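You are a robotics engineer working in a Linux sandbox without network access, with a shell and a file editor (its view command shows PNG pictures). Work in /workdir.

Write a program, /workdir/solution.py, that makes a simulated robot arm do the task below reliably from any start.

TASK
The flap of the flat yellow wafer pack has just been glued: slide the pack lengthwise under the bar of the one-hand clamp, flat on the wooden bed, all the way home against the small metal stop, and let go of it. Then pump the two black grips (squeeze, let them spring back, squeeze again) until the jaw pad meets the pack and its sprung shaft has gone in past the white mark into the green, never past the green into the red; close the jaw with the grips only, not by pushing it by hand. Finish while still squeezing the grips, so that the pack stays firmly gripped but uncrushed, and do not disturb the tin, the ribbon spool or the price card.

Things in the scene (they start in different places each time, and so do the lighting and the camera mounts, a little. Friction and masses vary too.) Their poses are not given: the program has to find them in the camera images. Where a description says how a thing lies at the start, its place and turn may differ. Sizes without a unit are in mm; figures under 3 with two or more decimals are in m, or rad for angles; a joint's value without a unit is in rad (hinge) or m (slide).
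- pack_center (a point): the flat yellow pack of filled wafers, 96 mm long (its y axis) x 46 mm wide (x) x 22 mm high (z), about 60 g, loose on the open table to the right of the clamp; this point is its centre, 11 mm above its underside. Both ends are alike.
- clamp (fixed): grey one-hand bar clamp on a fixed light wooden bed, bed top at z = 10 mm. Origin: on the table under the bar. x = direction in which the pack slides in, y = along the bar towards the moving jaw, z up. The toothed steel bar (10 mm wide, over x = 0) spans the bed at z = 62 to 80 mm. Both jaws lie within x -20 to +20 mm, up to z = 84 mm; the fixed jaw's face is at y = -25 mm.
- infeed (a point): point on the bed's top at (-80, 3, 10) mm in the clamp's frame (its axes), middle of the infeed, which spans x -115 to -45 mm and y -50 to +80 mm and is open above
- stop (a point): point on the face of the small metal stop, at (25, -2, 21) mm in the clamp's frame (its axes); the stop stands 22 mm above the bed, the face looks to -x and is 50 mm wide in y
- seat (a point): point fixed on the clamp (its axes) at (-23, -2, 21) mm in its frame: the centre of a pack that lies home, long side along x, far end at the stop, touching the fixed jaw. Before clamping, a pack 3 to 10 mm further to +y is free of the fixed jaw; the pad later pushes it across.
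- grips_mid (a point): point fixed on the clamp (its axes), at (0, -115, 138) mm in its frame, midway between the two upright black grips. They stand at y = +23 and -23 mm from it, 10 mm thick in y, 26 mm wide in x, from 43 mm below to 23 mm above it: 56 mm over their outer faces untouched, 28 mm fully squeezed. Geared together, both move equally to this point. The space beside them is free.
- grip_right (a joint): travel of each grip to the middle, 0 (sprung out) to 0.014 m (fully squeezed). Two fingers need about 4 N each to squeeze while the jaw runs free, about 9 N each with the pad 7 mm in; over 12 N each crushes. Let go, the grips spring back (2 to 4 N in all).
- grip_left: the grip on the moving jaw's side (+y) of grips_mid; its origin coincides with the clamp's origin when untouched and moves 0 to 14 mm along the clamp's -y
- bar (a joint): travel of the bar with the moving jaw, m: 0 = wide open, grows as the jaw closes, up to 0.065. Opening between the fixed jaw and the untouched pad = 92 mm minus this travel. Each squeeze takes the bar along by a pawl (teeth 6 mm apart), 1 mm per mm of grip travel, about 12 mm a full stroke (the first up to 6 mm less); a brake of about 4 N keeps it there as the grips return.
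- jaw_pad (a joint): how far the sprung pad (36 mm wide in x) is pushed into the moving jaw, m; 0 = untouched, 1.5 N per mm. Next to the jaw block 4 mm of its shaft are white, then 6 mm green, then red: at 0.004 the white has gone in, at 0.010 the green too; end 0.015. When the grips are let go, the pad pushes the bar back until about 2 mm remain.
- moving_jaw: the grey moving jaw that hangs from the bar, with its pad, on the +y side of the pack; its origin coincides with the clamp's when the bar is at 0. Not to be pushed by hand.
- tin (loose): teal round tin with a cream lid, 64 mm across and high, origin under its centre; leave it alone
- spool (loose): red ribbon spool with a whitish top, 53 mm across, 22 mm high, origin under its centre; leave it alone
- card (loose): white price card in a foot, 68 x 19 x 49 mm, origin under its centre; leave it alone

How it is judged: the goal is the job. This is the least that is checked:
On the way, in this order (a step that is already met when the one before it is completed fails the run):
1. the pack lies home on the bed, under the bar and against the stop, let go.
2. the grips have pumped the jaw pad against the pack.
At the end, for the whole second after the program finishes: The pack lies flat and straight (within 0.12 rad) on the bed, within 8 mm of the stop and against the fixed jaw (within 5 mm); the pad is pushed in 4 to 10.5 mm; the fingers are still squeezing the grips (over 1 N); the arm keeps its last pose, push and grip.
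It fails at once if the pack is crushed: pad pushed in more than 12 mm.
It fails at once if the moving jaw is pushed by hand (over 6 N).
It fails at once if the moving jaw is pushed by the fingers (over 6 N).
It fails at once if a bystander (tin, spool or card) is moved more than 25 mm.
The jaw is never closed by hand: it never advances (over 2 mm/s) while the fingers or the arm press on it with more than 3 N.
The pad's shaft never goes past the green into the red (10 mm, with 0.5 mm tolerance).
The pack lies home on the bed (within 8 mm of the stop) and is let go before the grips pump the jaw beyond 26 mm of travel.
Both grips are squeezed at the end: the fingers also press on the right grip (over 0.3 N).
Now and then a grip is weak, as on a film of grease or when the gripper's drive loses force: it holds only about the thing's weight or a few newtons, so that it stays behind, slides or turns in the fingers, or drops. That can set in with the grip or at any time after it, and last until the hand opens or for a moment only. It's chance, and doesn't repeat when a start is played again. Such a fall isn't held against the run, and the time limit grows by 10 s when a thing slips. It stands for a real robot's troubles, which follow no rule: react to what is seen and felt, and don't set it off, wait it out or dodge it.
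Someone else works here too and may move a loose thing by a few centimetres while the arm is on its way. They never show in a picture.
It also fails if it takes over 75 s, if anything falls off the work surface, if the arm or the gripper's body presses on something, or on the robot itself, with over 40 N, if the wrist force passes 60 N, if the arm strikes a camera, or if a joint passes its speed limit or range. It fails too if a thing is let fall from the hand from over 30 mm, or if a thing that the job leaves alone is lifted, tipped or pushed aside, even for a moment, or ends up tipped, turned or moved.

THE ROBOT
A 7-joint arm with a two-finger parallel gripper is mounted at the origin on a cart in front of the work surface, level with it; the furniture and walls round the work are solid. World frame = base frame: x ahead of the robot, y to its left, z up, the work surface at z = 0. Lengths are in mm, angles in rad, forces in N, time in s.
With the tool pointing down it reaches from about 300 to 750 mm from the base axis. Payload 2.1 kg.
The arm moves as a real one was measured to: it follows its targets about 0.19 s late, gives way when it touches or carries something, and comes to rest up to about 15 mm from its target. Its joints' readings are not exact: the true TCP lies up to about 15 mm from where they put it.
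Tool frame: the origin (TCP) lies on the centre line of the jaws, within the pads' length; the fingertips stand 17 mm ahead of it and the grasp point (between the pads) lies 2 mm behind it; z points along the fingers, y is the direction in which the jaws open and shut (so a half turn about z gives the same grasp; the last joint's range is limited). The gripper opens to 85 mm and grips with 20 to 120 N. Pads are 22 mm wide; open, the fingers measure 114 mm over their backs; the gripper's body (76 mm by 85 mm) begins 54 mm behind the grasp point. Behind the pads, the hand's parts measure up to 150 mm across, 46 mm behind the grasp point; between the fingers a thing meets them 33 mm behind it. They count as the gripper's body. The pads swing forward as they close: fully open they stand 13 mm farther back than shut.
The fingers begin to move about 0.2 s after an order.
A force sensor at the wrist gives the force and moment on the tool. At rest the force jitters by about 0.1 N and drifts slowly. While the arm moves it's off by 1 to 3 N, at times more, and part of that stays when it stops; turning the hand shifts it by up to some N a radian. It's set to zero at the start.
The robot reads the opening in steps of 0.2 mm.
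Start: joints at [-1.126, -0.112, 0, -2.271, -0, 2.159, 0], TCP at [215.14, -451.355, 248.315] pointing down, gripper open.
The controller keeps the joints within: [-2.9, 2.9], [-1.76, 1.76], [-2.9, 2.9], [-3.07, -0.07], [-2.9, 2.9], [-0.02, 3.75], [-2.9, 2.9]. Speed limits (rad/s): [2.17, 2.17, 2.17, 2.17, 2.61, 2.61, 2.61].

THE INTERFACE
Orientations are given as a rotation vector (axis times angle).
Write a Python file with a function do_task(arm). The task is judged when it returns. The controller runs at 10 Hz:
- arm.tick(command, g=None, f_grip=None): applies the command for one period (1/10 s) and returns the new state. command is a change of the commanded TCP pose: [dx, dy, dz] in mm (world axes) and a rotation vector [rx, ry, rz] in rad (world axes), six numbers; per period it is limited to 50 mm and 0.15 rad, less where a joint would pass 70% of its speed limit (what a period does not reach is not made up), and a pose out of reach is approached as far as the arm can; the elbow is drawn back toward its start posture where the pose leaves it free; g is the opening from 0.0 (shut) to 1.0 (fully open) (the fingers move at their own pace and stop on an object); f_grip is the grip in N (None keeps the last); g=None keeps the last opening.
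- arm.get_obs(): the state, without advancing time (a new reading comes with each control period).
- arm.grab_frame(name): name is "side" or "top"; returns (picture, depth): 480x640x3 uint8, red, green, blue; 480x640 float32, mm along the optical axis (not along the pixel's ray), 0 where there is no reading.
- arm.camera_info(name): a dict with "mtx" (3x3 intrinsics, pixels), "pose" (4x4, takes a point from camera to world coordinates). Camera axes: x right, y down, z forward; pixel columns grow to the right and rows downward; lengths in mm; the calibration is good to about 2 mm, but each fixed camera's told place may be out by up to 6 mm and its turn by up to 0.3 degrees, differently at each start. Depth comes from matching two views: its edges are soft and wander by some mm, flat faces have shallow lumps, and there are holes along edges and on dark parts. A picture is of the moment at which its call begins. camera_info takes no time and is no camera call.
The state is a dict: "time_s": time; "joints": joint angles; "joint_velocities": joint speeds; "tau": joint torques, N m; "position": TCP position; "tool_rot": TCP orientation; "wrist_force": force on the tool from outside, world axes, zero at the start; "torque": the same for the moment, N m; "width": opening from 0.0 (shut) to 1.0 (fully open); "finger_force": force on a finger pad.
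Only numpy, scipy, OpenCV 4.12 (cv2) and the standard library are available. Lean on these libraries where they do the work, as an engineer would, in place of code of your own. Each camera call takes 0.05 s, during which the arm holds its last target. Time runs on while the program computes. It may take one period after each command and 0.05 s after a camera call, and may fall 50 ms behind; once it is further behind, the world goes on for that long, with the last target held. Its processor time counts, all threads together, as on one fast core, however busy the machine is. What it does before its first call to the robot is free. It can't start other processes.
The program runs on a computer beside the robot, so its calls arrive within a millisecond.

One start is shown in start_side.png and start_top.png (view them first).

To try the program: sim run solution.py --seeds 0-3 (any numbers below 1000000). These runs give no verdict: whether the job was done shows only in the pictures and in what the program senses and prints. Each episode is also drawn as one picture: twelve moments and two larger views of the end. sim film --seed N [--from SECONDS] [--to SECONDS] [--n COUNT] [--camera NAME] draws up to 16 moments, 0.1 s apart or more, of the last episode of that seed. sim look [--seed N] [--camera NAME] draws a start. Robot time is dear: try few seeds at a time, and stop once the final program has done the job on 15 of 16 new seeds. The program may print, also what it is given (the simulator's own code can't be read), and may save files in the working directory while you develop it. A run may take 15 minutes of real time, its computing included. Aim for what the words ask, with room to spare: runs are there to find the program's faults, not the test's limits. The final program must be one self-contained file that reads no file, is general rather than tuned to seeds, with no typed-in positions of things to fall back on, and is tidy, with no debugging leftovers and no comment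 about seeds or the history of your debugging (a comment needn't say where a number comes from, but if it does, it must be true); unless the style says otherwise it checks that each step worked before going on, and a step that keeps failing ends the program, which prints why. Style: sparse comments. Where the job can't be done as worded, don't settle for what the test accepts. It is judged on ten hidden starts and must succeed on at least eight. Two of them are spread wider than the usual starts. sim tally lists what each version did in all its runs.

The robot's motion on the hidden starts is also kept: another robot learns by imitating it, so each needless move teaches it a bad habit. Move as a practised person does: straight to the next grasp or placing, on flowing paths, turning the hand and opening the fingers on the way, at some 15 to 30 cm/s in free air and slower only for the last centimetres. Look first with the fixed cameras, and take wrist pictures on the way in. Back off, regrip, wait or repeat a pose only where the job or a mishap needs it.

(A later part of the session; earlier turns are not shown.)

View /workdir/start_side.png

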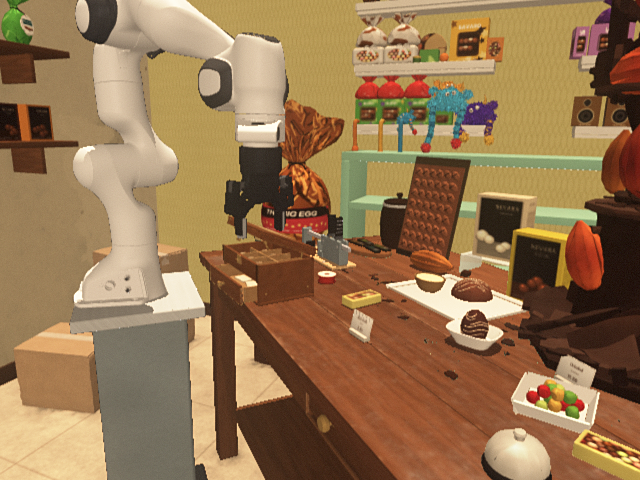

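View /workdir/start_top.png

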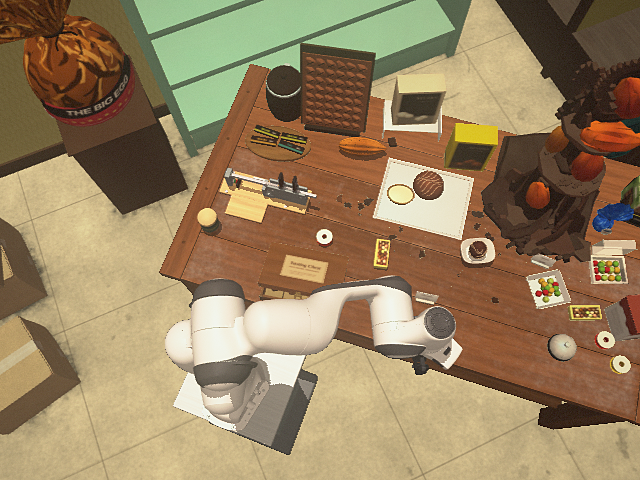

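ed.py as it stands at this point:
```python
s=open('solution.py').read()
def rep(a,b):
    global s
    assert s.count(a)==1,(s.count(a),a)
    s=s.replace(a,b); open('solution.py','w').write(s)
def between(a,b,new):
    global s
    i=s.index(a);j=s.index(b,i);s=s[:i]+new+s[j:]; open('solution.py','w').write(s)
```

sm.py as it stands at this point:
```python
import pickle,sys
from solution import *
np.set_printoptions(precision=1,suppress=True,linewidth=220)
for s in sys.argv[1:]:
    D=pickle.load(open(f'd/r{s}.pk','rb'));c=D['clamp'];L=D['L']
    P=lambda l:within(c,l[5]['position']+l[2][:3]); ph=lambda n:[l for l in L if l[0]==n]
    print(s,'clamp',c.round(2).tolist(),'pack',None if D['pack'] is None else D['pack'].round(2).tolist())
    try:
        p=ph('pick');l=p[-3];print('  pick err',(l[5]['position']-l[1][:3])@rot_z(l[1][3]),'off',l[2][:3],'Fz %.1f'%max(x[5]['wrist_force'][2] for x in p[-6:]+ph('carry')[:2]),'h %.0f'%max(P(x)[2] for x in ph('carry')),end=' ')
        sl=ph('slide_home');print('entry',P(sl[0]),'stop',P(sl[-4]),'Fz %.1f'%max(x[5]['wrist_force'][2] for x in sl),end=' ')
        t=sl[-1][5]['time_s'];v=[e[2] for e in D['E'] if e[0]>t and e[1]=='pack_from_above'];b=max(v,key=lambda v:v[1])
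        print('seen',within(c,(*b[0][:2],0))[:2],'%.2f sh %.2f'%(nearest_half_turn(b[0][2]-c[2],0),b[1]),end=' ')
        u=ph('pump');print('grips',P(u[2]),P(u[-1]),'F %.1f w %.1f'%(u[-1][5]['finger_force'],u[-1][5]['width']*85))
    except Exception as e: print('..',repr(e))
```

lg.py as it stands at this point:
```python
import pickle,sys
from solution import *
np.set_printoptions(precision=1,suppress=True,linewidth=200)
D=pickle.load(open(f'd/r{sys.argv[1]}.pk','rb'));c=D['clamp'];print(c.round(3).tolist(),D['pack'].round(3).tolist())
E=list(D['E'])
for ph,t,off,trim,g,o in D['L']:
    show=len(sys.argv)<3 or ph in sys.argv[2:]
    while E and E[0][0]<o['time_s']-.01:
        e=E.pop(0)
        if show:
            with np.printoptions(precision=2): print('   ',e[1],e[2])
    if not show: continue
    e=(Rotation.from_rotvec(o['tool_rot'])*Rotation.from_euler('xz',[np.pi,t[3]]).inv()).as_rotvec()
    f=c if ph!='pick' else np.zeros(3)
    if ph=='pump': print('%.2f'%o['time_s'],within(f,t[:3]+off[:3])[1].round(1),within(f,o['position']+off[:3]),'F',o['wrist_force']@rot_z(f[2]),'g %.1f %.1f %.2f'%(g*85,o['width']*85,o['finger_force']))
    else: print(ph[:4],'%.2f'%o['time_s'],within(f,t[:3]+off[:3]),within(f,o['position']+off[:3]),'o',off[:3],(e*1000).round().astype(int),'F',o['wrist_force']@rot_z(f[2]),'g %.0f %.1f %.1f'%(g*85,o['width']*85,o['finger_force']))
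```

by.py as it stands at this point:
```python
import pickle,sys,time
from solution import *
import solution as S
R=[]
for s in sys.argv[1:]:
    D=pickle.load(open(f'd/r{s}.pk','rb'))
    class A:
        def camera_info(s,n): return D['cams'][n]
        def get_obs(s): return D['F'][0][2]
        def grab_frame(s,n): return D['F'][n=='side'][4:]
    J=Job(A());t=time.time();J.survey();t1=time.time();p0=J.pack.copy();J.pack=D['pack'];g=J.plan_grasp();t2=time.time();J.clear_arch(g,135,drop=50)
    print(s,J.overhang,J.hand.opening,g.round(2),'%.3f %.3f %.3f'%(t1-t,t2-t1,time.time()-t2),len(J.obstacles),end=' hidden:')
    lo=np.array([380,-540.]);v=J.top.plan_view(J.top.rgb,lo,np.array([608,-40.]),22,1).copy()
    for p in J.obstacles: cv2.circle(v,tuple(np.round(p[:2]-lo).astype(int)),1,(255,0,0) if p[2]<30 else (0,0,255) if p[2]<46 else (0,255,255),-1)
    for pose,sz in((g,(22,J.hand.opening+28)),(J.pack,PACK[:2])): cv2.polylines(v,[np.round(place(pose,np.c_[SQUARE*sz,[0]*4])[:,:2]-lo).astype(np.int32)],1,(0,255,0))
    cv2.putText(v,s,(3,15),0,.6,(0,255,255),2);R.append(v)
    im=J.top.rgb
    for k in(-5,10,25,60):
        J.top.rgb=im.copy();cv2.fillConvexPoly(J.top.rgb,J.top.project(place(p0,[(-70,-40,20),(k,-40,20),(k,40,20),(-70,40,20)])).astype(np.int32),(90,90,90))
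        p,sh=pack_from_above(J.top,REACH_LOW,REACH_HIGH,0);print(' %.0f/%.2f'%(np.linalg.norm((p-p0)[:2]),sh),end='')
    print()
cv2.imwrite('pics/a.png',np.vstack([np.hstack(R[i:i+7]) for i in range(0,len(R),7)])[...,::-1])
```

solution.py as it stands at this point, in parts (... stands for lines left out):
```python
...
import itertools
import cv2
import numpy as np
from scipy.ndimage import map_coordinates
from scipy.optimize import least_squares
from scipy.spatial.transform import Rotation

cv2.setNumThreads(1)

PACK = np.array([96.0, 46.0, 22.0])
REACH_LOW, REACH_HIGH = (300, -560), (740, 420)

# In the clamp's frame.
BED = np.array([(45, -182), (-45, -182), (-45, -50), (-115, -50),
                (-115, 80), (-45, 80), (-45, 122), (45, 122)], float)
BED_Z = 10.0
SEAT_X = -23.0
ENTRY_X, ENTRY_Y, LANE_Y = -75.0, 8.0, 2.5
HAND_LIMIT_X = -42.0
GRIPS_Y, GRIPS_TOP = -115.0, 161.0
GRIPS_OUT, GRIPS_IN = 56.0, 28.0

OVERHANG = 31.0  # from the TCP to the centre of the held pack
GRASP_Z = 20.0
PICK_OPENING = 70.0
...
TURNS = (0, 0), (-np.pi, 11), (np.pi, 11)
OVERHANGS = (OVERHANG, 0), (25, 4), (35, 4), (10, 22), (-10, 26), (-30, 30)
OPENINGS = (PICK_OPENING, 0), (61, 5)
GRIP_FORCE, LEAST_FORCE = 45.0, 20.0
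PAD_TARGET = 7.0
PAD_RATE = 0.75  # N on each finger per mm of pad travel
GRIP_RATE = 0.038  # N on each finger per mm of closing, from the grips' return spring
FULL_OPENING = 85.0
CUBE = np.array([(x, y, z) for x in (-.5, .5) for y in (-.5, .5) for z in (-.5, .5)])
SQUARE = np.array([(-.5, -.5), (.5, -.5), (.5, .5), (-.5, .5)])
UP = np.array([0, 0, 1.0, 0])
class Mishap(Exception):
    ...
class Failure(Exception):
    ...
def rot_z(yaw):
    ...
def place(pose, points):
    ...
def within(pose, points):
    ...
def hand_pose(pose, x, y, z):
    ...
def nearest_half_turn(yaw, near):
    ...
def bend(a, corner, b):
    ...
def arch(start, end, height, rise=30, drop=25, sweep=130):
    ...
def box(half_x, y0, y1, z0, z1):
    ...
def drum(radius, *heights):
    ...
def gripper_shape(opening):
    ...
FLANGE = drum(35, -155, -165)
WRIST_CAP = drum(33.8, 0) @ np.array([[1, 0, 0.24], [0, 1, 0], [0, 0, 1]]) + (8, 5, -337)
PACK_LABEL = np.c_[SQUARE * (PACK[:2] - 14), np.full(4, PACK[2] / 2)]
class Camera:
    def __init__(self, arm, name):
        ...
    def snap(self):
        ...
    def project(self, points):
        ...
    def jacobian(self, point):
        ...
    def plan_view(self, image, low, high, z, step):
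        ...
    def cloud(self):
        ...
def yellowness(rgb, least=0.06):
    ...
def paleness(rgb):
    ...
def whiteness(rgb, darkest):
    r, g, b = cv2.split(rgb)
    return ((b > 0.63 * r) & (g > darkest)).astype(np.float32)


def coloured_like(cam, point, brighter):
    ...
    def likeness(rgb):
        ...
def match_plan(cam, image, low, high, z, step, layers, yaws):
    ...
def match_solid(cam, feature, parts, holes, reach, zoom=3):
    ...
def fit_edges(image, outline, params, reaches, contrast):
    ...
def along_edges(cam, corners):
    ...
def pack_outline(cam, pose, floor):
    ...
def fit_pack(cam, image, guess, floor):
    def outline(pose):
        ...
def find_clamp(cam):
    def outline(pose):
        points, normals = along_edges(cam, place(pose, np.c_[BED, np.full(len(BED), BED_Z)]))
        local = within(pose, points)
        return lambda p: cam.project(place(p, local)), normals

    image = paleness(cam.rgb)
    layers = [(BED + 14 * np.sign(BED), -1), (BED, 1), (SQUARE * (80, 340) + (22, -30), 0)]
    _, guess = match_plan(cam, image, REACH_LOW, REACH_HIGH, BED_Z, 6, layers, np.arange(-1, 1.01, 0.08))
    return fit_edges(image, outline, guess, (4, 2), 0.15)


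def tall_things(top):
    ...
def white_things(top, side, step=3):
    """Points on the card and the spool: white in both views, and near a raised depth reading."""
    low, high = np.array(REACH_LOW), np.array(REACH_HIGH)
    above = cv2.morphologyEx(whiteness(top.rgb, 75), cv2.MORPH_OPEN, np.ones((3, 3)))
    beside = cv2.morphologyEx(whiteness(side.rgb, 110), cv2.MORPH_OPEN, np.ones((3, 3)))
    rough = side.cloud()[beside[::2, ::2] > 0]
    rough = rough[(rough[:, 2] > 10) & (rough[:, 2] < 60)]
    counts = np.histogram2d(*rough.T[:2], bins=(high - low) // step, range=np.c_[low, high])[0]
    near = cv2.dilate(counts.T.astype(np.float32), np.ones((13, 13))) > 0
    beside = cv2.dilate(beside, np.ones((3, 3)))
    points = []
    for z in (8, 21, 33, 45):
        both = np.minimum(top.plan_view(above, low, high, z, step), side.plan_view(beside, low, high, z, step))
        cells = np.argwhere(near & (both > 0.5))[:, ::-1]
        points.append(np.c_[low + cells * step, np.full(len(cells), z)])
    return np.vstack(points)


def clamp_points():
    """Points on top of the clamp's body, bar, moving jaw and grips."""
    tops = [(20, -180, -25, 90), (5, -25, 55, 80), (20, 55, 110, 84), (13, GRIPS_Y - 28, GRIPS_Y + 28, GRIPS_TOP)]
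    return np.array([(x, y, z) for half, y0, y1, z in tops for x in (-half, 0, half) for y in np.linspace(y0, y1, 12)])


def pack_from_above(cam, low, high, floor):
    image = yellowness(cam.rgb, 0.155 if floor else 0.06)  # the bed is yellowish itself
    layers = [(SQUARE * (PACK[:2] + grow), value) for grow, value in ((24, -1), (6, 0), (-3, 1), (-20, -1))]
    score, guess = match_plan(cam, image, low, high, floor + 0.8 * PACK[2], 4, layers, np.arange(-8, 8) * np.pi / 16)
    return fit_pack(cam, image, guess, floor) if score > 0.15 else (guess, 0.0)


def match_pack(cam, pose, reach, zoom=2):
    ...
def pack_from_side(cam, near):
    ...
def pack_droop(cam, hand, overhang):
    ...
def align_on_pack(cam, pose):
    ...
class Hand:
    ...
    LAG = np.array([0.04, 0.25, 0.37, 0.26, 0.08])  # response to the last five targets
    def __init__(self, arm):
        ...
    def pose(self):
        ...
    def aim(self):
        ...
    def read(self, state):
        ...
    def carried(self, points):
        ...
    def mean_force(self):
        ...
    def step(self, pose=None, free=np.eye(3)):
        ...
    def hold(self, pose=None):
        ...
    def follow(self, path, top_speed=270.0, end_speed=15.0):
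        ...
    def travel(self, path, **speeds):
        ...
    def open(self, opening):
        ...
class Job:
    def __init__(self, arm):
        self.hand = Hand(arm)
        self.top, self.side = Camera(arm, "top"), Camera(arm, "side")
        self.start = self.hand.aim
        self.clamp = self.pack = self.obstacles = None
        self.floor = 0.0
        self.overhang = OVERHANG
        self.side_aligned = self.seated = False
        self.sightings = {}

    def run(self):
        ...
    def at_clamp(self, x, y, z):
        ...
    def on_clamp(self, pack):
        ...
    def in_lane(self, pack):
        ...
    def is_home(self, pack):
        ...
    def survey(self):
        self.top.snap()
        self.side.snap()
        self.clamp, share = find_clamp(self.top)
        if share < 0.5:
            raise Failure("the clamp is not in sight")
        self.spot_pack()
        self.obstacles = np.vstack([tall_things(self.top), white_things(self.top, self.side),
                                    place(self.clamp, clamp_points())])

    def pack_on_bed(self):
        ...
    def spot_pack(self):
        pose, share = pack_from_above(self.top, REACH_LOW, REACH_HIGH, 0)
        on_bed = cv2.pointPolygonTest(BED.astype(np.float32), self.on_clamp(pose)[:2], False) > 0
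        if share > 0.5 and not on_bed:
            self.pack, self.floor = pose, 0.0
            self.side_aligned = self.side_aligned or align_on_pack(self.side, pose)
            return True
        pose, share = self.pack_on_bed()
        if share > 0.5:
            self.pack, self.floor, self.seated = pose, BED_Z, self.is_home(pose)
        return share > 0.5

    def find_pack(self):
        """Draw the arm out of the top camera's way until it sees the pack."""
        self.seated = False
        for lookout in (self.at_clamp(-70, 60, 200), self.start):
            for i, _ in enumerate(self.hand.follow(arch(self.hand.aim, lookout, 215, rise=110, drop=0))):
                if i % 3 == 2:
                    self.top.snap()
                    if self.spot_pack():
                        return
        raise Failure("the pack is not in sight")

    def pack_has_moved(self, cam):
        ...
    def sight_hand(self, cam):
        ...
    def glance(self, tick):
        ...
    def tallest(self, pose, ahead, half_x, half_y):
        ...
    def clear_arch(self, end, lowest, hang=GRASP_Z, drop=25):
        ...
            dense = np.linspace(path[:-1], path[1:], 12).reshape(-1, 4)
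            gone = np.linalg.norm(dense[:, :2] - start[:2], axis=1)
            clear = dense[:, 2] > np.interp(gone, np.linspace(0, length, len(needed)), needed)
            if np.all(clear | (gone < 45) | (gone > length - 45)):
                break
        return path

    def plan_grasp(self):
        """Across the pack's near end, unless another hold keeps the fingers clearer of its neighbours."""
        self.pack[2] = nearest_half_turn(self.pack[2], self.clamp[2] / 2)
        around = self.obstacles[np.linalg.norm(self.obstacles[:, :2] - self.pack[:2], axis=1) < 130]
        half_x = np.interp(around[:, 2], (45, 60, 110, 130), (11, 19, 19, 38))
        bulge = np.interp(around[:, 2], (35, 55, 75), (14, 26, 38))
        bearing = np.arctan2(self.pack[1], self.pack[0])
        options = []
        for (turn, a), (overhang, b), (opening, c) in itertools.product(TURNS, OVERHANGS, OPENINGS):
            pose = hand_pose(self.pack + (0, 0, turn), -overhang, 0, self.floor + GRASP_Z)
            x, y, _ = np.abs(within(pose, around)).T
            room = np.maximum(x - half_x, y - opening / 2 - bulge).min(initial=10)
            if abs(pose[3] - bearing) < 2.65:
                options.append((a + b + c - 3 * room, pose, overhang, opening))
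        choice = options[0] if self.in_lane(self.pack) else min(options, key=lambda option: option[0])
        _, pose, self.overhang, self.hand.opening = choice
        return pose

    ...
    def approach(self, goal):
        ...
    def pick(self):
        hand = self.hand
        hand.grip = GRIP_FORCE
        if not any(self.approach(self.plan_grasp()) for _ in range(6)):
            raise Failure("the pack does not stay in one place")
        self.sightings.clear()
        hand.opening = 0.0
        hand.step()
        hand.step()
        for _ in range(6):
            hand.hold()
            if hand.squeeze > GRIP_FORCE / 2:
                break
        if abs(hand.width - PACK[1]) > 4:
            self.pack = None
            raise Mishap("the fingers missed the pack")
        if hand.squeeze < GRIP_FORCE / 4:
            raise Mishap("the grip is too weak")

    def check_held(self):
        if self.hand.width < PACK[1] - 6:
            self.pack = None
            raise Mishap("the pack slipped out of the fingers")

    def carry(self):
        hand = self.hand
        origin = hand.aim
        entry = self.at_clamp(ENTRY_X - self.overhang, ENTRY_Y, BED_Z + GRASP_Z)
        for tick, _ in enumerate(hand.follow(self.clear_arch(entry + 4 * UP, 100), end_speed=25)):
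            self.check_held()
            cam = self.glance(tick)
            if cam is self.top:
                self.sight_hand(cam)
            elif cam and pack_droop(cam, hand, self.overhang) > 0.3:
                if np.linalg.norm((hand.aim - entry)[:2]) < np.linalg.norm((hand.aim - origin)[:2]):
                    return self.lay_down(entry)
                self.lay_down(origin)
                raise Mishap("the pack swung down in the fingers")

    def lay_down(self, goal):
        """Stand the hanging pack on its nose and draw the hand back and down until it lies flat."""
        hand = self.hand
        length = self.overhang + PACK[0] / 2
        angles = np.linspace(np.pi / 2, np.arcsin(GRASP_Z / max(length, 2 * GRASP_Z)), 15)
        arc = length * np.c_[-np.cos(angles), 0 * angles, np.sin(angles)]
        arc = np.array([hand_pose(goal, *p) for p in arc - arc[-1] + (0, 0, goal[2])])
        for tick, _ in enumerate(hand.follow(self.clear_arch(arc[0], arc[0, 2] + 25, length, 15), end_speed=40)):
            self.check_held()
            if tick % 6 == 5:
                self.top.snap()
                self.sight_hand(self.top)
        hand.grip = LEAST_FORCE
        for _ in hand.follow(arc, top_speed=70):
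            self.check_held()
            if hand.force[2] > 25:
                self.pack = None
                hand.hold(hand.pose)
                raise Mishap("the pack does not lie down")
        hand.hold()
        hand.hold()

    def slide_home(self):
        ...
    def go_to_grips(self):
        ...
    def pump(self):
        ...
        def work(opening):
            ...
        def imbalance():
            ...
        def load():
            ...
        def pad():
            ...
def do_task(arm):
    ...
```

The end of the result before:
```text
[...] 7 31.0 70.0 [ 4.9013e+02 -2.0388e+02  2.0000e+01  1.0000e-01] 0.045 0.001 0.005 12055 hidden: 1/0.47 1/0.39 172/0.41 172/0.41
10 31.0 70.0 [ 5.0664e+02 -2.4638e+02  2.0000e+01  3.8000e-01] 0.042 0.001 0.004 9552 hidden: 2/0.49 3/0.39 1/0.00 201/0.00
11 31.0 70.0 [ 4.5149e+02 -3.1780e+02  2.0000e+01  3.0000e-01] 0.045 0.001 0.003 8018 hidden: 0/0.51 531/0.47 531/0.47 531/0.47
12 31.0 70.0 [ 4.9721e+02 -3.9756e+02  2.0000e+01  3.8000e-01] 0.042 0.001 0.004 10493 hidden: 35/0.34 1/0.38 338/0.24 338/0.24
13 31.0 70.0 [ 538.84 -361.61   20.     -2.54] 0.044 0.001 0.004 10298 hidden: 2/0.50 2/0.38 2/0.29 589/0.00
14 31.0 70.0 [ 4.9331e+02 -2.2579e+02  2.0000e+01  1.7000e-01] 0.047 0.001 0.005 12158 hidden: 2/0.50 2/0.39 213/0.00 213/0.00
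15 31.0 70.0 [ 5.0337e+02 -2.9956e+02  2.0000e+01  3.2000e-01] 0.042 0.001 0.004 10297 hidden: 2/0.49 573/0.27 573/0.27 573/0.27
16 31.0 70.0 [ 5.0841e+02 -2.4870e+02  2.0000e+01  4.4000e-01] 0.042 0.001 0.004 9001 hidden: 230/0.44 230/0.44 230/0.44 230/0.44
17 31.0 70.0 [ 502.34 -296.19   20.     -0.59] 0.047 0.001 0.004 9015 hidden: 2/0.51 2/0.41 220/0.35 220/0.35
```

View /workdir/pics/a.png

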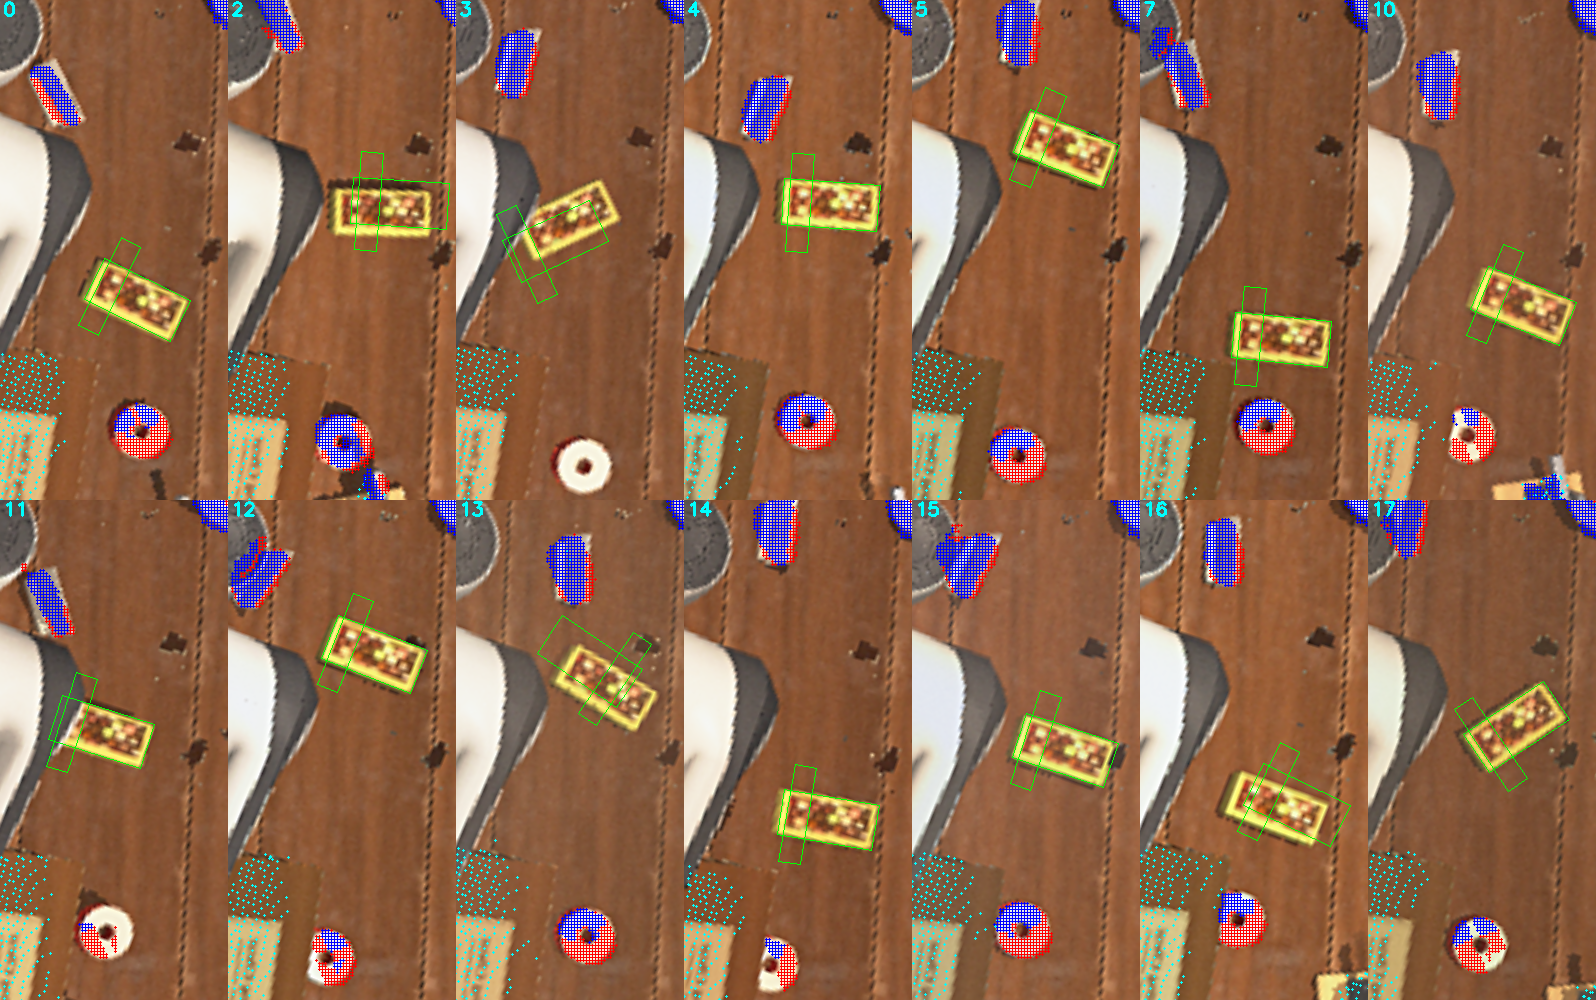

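```bash
cd /workdir; python3 - <<'E'
from ed import *
rep("whiteness(side.rgb, 110), cv2.MORPH_OPEN, np.ones((3, 3))","whiteness(side.rgb, 110), cv2.MORPH_OPEN, np.ones((1, 3))")
rep("(rough[:, 2] > 10)","(rough[:, 2] > 0)")
rep("b > 0.63 * r","b > 0.6 * r")
rep("and near a raised depth reading","and near a depth reading on white")
rep("(300, -560), (740, 420)","(300, -560), (710, 420)")
rep("def pack_from_above(cam, low, high, floor):\n","def pack_from_above(cam, low, high, floor, ignore=None):\n")
rep("  # the bed is yellowish itself\n","""  # the bed is yellowish itself
    if ignore is not None:
        cv2.fillPoly(image, [np.round(cam.project(ignore)).astype(np.int32)], 0)
""")
rep("match_plan(cam, image, REACH_LOW, REACH_HIGH, BED_Z","match_plan(cam, image, REACH_LOW, np.add(REACH_HIGH, 40), BED_Z")
between("        pose, share = pack_from_above(self.top, REACH_LOW","            self.pack, self.floor = pose, 0.0",'''        pose, share = pack_from_above(self.top, REACH_LOW, REACH_HIGH, 0, ignore=place(self.clamp, BED_TOP))
        if share > 0.6 or (share > 0.2 and match_pack(self.side, pose, 10)[0] > 0.26):
''')
rep("BED_Z = 10.0\n","BED_Z = 10.0\nBED_TOP = np.c_[BED, np.full(len(BED), BED_Z)]\n")
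rep("place(pose, np.c_[BED, np.full(len(BED), BED_Z)])","place(pose, BED_TOP)")
rep("""                    self.top.snap()
                    if self.spot_pack""","""                    self.top.snap()
                    self.side.snap()
                    if self.spot_pack""")
E
sed -i "s/REACH_HIGH,0);print(' %.0f\/%.2f'%(np.linalg.norm((p-p0)\[:2\]),sh)/REACH_HIGH,0,place(J.clamp,BED_TOP));print(' %.0f\/%.2f\/%.2f'%(np.linalg.norm((p-p0)[:2]),sh,match_pack(Camera.__call__ if 0 else J.side,p,10)[0])/; s/g.round(2),//" by.py; python3 by.py 0 2 3 4 5 7 10 11 12 13 14 15 16 17
```

View /workdir/pics/a.png

```text
0 31.0 70.0 0.062 0.001 0.004 9717 hidden: 1/0.48/0.39 2/0.38/0.39 2/0.27/0.38 585/0.00/0.08
2 31.0 70.0 0.058 0.002 0.004 10264 hidden: 1/0.51/0.40 1/0.39/0.39 698/0.25/0.07 698/0.25/0.07
3 31.0 70.0 0.048 0.001 0.004 9676 hidden: 1/0.51/0.36 1/0.41/0.35 1/0.27/0.36 671/0.00/0.10
4 31.0 70.0 0.060 0.002 0.005 11257 hidden: 54/0.40/0.16 660/0.26/0.03 660/0.26/0.03 660/0.26/0.03
5 31.0 70.0 0.050 0.002 0.004 10451 hidden: 55/0.41/0.21 341/0.49/0.01 341/0.49/0.01 341/0.49/0.01
7 31.0 70.0 0.061 0.001 0.004 9872 hidden: 1/0.47/0.33 1/0.39/0.32 172/0.41/0.00 172/0.41/0.00
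10 31.0 70.0 0.046 0.001 0.004 10056 hidden: 2/0.49/0.32 3/0.39/0.31 1/0.00/0.32 567/0.00/0.07
11 31.0 70.0 0.058 0.001 0.004 10547 hidden: 0/0.51/0.31 1/0.38/0.32 254/0.20/0.00 254/0.20/0.00
12 31.0 70.0 0.052 0.001 0.004 10446 hidden: 35/0.34/0.12 1/0.38/0.33 338/0.24/0.00 338/0.24/0.00
13 31.0 70.0 0.047 0.001 0.004 10437 hidden: 2/0.50/0.38 2/0.38/0.39 2/0.29/0.39 703/0.00/0.11
14 31.0 70.0 0.045 0.001 0.004 10002 hidden: 2/0.50/0.35 2/0.39/0.34 5/0.00/0.30 566/0.00/0.07
15 31.0 70.0 0.045 0.001 0.004 10936 hidden: 2/0.49/0.36 2/0.38/0.36 601/0.38/0.03 601/0.38/0.03
16 31.0 70.0 0.044 0.001 0.005 10166 hidden: 2/0.50/0.35 2/0.39/0.33 191/0.44/0.00 191/0.44/0.00
17 31.0 70.0 0.046 0.001 0.004 10716 hidden: 2/0.51/0.40 2/0.41/0.39 739/0.36/0.05 739/0.36/0.05
```

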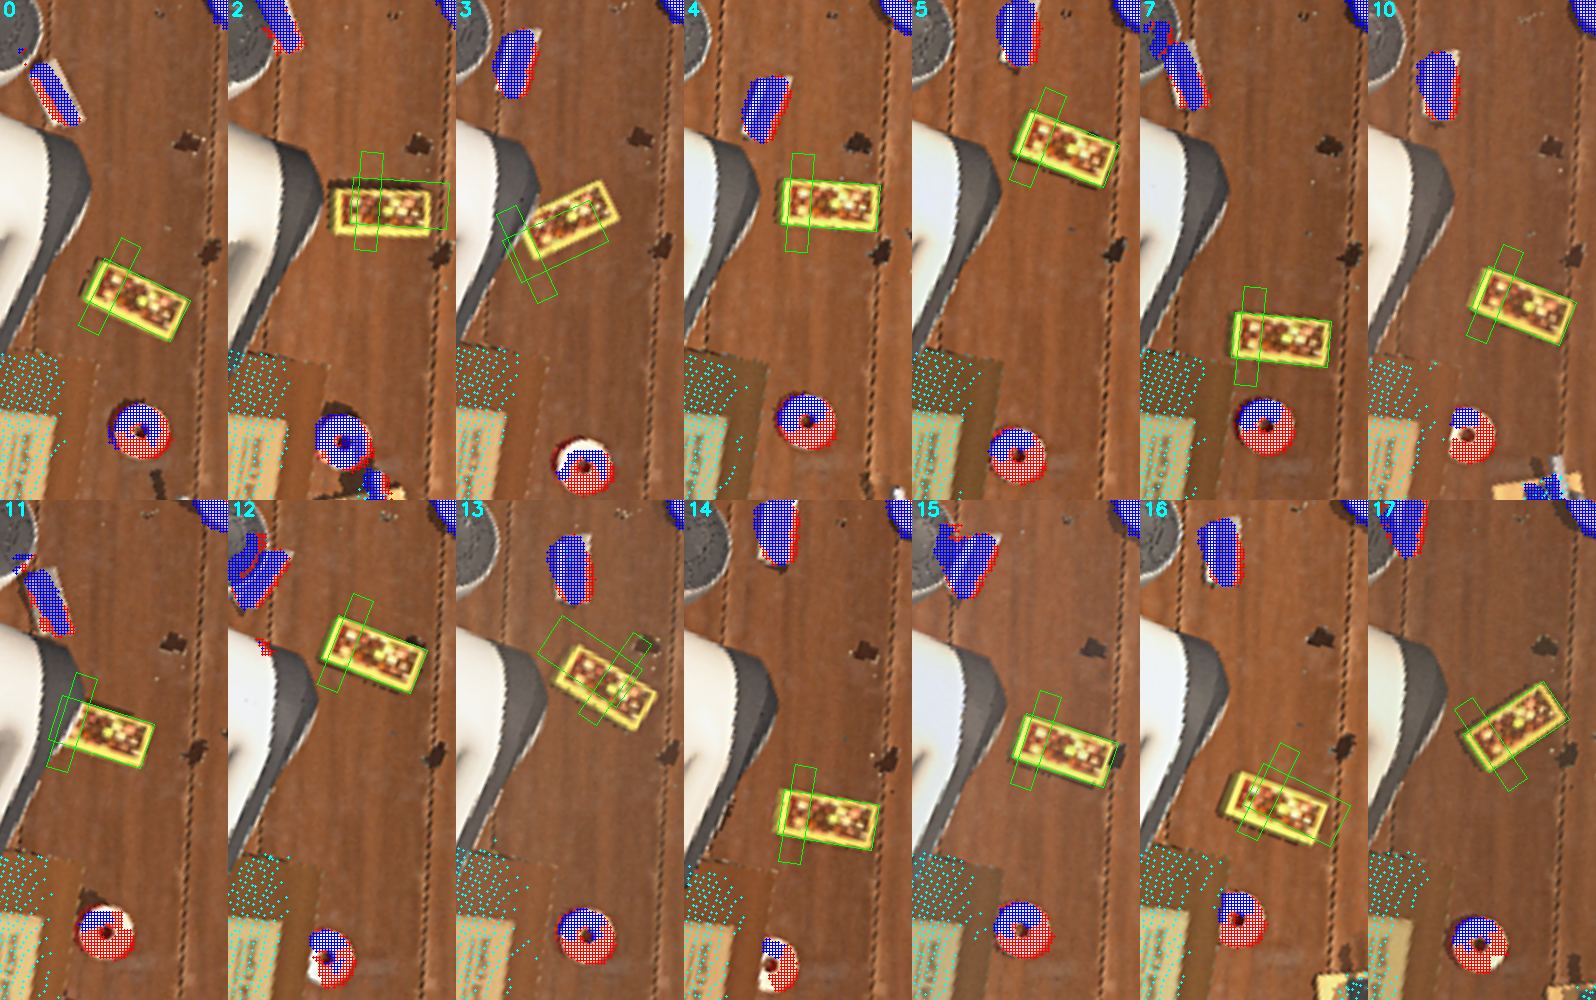

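```bash
cd /workdir; bash go.sh 13| grep -v drawn; python3 sm.py 13; sim tally | tail -2
cat > inj.sh <<'E'
# seed tick n extra
cat > inj.txt <<X
_st={}
def _inject(s,g):
    k=sum(l[0]=='${5:-carry}' for l in s.L)
    if s.ph=='${5:-carry}' and $2<=k<$2+$3:
        return (_st.setdefault('w',s.job.hand.width)+$4)/85 if $4>2 else (46+$4)/85
    return g
X
INJ=inj.txt bash go.sh $1 | grep -v drawn
E
bash inj.sh 20 6 2 20; bash inj.sh 21 15 2 20; bash inj.sh 22 7 1 0.05
```

```text
seed 13: ran (22.77 s, 0.07 s of it while the program computed)
  peaks (forces smoothed over 0.04 s; joint_speed as a share of its limit): {'wrist_N': 8.6, 'joint_speed': 0.55}; upsets: ['pack was moved 32 mm at 1.3 s']
  printed:
    Clamped after 21.3 s, with the pad about 6.6 mm in.
13 clamp [632.67, 225.68, -0.1] pack [513.19, -379.06, 0.6]
  pick err [-0.6  1.9  1.4] off [ 2.9 10.5 -7.5] Fz 1.1 h 232 entry [-103.1    8.5   37.4] stop [-57.7   4.2  37.9] Fz 4.6 seen [-20.7   7.1] 0.01 sh 0.85 grips [   0.7 -113.8  147.7] [   5.4 -116.5  152.5] F 8.6 w 41.0
version 8, dev.py: 1 runs, on seeds 13; peak wrist force 9 N, highest fall 1 mm, largest shift of a thing to be left alone 0 mm
The program as it stands hasn't run.
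seed 20: stopped at 28.75 s: the program stopped with an error, or used up its computing time (28.75 s)
  peaks (forces smoothed over 0.04 s; joint_speed as a share of its limit): {'wrist_N': 9.29, 'joint_speed': 0.47}; upsets: ['pack was moved 26 mm at 1.2 s']
  printed:
    Traceback (most recent call last):
      File "/workdir/dev.py", line 845, in do_task
        _pk.dump(dict(L=r.L,F=r.F,E=r.E,clamp=r.job.clamp,pack=r.job.pack,smtx=r.job.side.mtx,cams={n:arm.camera_info(n) for n in('top','side')}),open('/workdir/d/last.pk','wb'))
        ~~~~~~~~^^^^^^^^^^^^^^^^^^^^^^^^^^^^^^^^^^^^^^^^^^^^^^^^^^^^^^^^^^^^^^^^^^^^^^^^^^^^^^^^^^^^^^^^^^^^^^^^^^^^^^^^^^^^^^^^^^^^^^^^^^^^^^^^^^^^^^^^^^^^^^^^^^^^^^^^^^^^^^^^^^
    OSError: [Errno 27] File too large
    At 5.0 s: the pack slipped out of the fingers
    At 10.9 s: the pack slipped out of the fingers
    Clamped after 28.6 s, with the pad about 6.3 mm in.
seed 21: stopped at 32.70 s: the program stopped with an error, or used up its computing time (32.7 s)
  peaks (forces smoothed over 0.04 s; joint_speed as a share of its limit): {'wrist_N': 38.34, 'joint_speed': 0.38}
  printed:
    Traceback (most recent call last):
      File "/workdir/dev.py", line 845, in do_task
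        _pk.dump(dict(L=r.L,F=r.F,E=r.E,clamp=r.job.clamp,pack=r.job.pack,smtx=r.job.side.mtx,cams={n:arm.camera_info(n) for n in('top','side')}),open('/workdir/d/last.pk','wb'))
        ~~~~~~~~^^^^^^^^^^^^^^^^^^^^^^^^^^^^^^^^^^^^^^^^^^^^^^^^^^^^^^^^^^^^^^^^^^^^^^^^^^^^^^^^^^^^^^^^^^^^^^^^^^^^^^^^^^^^^^^^^^^^^^^^^^^^^^^^^^^^^^^^^^^^^^^^^^^^^^^^^^^^^^^^^^
    OSError: [Errno 27] File too large
    At 6.1 s: the pack slipped out of the fingers
    At 13.3 s: the pack does not lie down
    At 16.8 s: the fingers met something on the way down
    Clamped after 32.6 s, with the pad about 6.5 mm in.
seed 22: ran (18.75 s)
  peaks (forces smoothed over 0.04 s; joint_speed as a share of its limit): {'wrist_N': 9.52, 'joint_speed': 0.31}
  printed:
    Clamped after 17.4 s, with the pad about 6.3 mm in.
```

```bash
cd /workdir; sim film --seed 21 --from 5.8 --to 20 --n 16 --camera side; sim film --seed 21 --from 5.8 --to 10 --n 6 --camera top; ls -la d/r20.pk; python3 lg.py 22 carry | sed -n 8,22p
```

```text
picture: /workdir/pics/part_0_21.png
picture: /workdir/pics/part_1_21.png
-rw-r--r-- 1 agent agent 67108864 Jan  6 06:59 d/r20.pk
    pack_droop 0.0
carr 4.40 [-146.5 -363.2  134.8] [-139.  -378.4   66.4] o [-6.6  4.9 -6.5] [-17 -14   0] F [ 1.2 -1.1 -1.6] g 0 45.1 48.9
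carr 4.50 [-145.5 -355.5  160.6] [-138.5 -377.3   94.3] o [-6.6  4.9 -6.5] [-20 -12  -1] F [ 0.8 -0.4 -1.5] g 0 45.1 48.9
carr 4.65 [-143.1 -336.7  196.2] [-136.4 -369.   142.1] o [-5.7  5.2 -6.5] [-23 -14   5] F [ 2.8 -0.6  0.8] g 46 45.1 48.9
carr 4.75 [-140.9 -318.4  215.7] [-136.7 -358.3  169.6] o [-5.7  5.2 -6.5] [-21 -14  16] F [ 1.1 -0.7 -0. ] g 0 45.1 48.9
    pack_droop 0.0
carr 4.90 [-136.4 -283.2  234.4] [-135.2 -333.5  206.8] o [-5.7  5.2 -6.5] [-18 -14  31] F [ 1.7 -0.2  0.8] g 0 45.1 47.6
carr 5.00 [-133.2 -257.   239.3] [-132.6 -312.6  224.3] o [-5.7  5.2 -6.5] [-16 -14  34] F [ 2.5 -1.3  0.7] g 0 45.1 47.6
    pack_droop 0.0
carr 5.15 [-128.2 -216.9  240. ] [-125.9 -271.9  240.7] o [-5.7  5.2 -6.5] [-14 -14  39] F [ 1.2 -1.4 -0. ] g 0 45.1 47.6
carr 5.25 [-124.8 -190.2  240. ] [-122.6 -244.7  243.6] o [-5.7  5.2 -6.5] [-12 -14  39] F [ 2.5 -1.   0.6] g 0 45.1 47.6
carr 5.40 [-119.8 -150.2  240. ] [-119.5 -202.5  241.3] o [-6.   3.4 -6.5] [-9 -7 41] F [ 2.2 -0.4  0.3] g 0 45.1 47.7
carr 5.50 [-116.5 -123.5  240. ] [-117.8 -176.1  239.5] o [-6.   3.4 -6.5] [-7 -4 38] F [ 1.8 -0.9  0.3] g 0 45.1 47.7
    pack_droop 0.0
carr 5.65 [-111.5  -83.8  235.6] [-114.3 -133.5  238.4] o [-6.   3.4 -6.5] [-7 -2 38] F [ 2.   0.1 -0.5] g 0 45.1 47.7
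```

View /workdir/pics/part_0_21.png

View /workdir/pics/part_1_21.png

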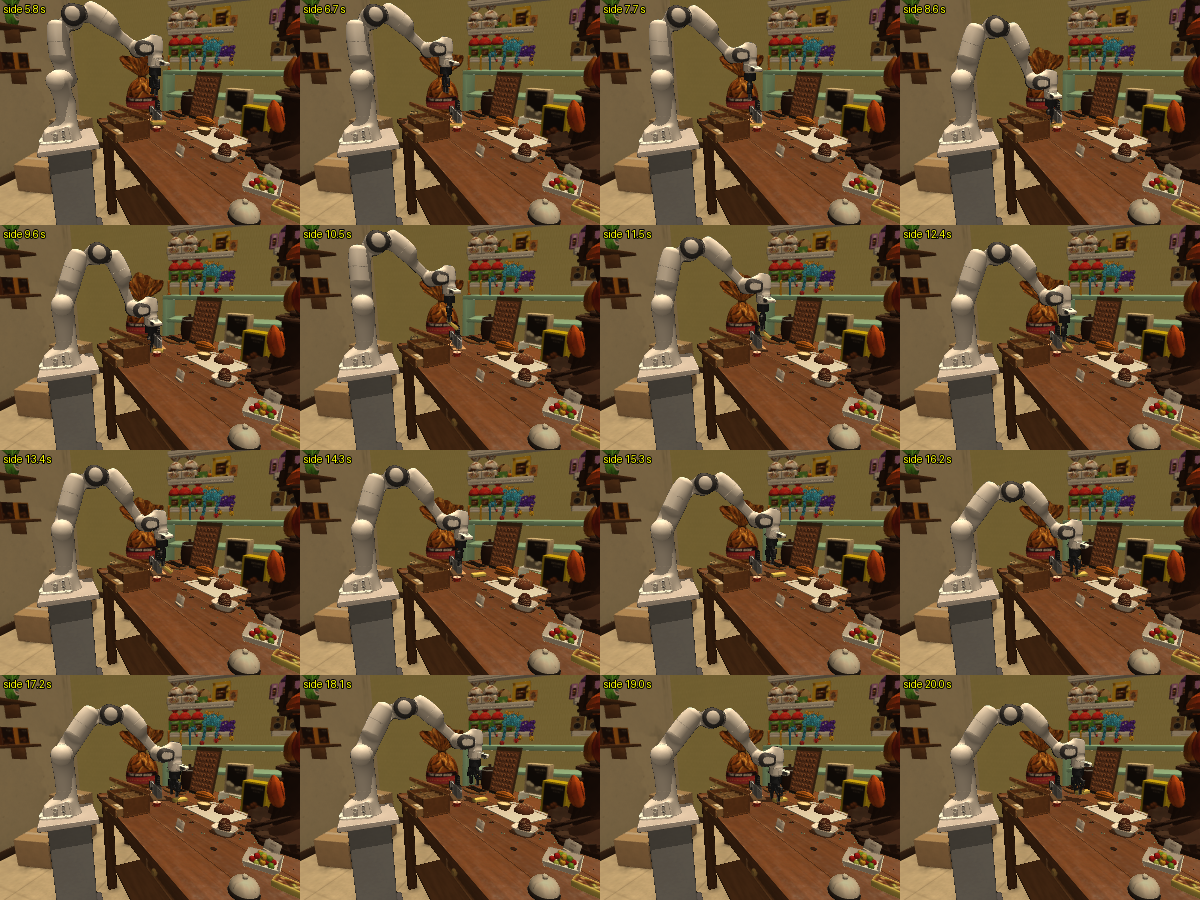

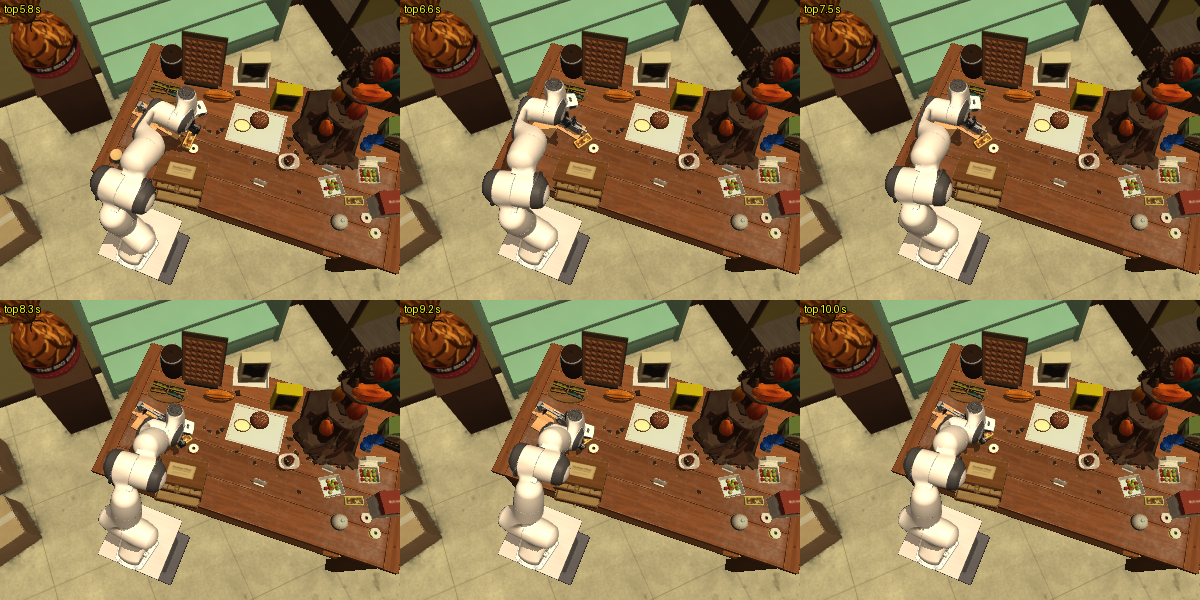

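```bash
cd /workdir; python3 - <<'E'
from ed import *
between("    def carry(self):","        length = self.overhang + PACK[0] / 2",'''    def carry(self):
        hand = self.hand
        entry = self.at_clamp(ENTRY_X - self.overhang, ENTRY_Y, BED_Z + GRASP_Z + 4)
        for tick, _ in enumerate(hand.follow(self.clear_arch(entry, 100), end_speed=25)):
            self.check_held()
            cam = self.glance(tick)
            if cam is self.top:
                self.sight_hand(cam)
            if hand.force[2] > 15 or (cam is self.side and pack_droop(cam, hand, self.overhang) > 0.3):
                self.lay_down(self.free_spot())
                raise Mishap("the pack swung down in the fingers")

    def lay_down(self, goal):
        """Stand the hanging pack on its nose and draw the hand back and down until it lies flat."""
        hand = self.hand
''')
rep('''        hand.hold()
        hand.hold()

    def slide''','''        hand.step()
        hand.step()
        self.pack, self.floor = hand_pose(hand.pose, self.overhang, 0, 0)[[0, 1, 3]], 0.0

    def slide''')
rep('''    def plan_grasp(self):''','''    def free_spot(self):
        """A hand pose, near where the pack first lay, with room to lay it down."""
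        steps = np.linspace(-90, 90, 5)
        spots = [np.array([*self.first_place + (x - 60, y), GRASP_Z, self.hand.aim[3]]) for x in steps[1:-1] for y in steps]
        return min(spots, key=lambda spot: (self.tallest(spot, 40, 85, 80), np.linalg.norm(spot - self.hand.aim)))

    def plan_grasp(self):''')
rep("self.clamp = self.pack = self.obstacles = None","self.clamp = self.pack = self.first_place = self.obstacles = None")
rep('''        hand.grip = GRIP_FORCE
        if not any''','''        hand.grip = GRIP_FORCE
        if self.first_place is None:
            self.first_place = self.pack[:2]
        if not any''')
E
python3 - <<'E'
s=open('/workdir/harness.txt').read()
s=s.replace("        _pk.dump(dict(L=r.L,F=r.F,","        _pk.dump(dict(L=r.L,F=[(*f[:4],cv2.imencode('.jpg',f[4],[cv2.IMWRITE_JPEG_QUALITY,97,cv2.IMWRITE_JPEG_SAMPLING_FACTOR,cv2.IMWRITE_JPEG_SAMPLING_FACTOR_444])[1],f[5]) for f in r.F],")
open('/workdir/harness.txt','w').write(s)
E
cat > go.sh <<'E'
cat solution.py harness.txt $INJ > dev.py
for s in "$@"; do sim run dev.py --seeds $s | grep -v '^1 run'; python3 -c "
import pickle,cv2
D=pickle.load(open('d/last.pk','rb'));D['F']=[(*f[:4],cv2.imdecode(f[4],1),f[5]) for f in D['F']];pickle.dump(D,open('d/r$s.pk','wb'))"; done
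E
cat > inj.sh <<'E'
# seed tick n opening phase
cat > inj.txt <<X
def _inject(s,g):
    i=[j for j,l in enumerate(s.L) if l[0]=='${5:-carry}']
    return $4/85 if i and $2<=len(s.L)-i[0]<$2+$3 else g
X
INJ=inj.txt bash go.sh $1 | grep -v drawn
E
bash inj.sh 22 7 2 46.3;  bash inj.sh 23 17 2 60
```

```text
seed 22: ran (18.55 s)
  peaks (forces smoothed over 0.04 s; joint_speed as a share of its limit): {'wrist_N': 9.54, 'joint_speed': 0.31}
  printed:
    Clamped after 17.1 s, with the pad about 6.3 mm in.
seed 23: ran (23.01 s, 0.06 s of it while the program computed)
  peaks (forces smoothed over 0.04 s; joint_speed as a share of its limit): {'wrist_N': 8.64, 'joint_speed': 0.44}; upsets: ['pack was moved 27 mm at 1.3 s']
  printed:
    At 6.4 s: the pack slipped out of the fingers
    Clamped after 21.6 s, with the pad about 6.6 mm in.
```

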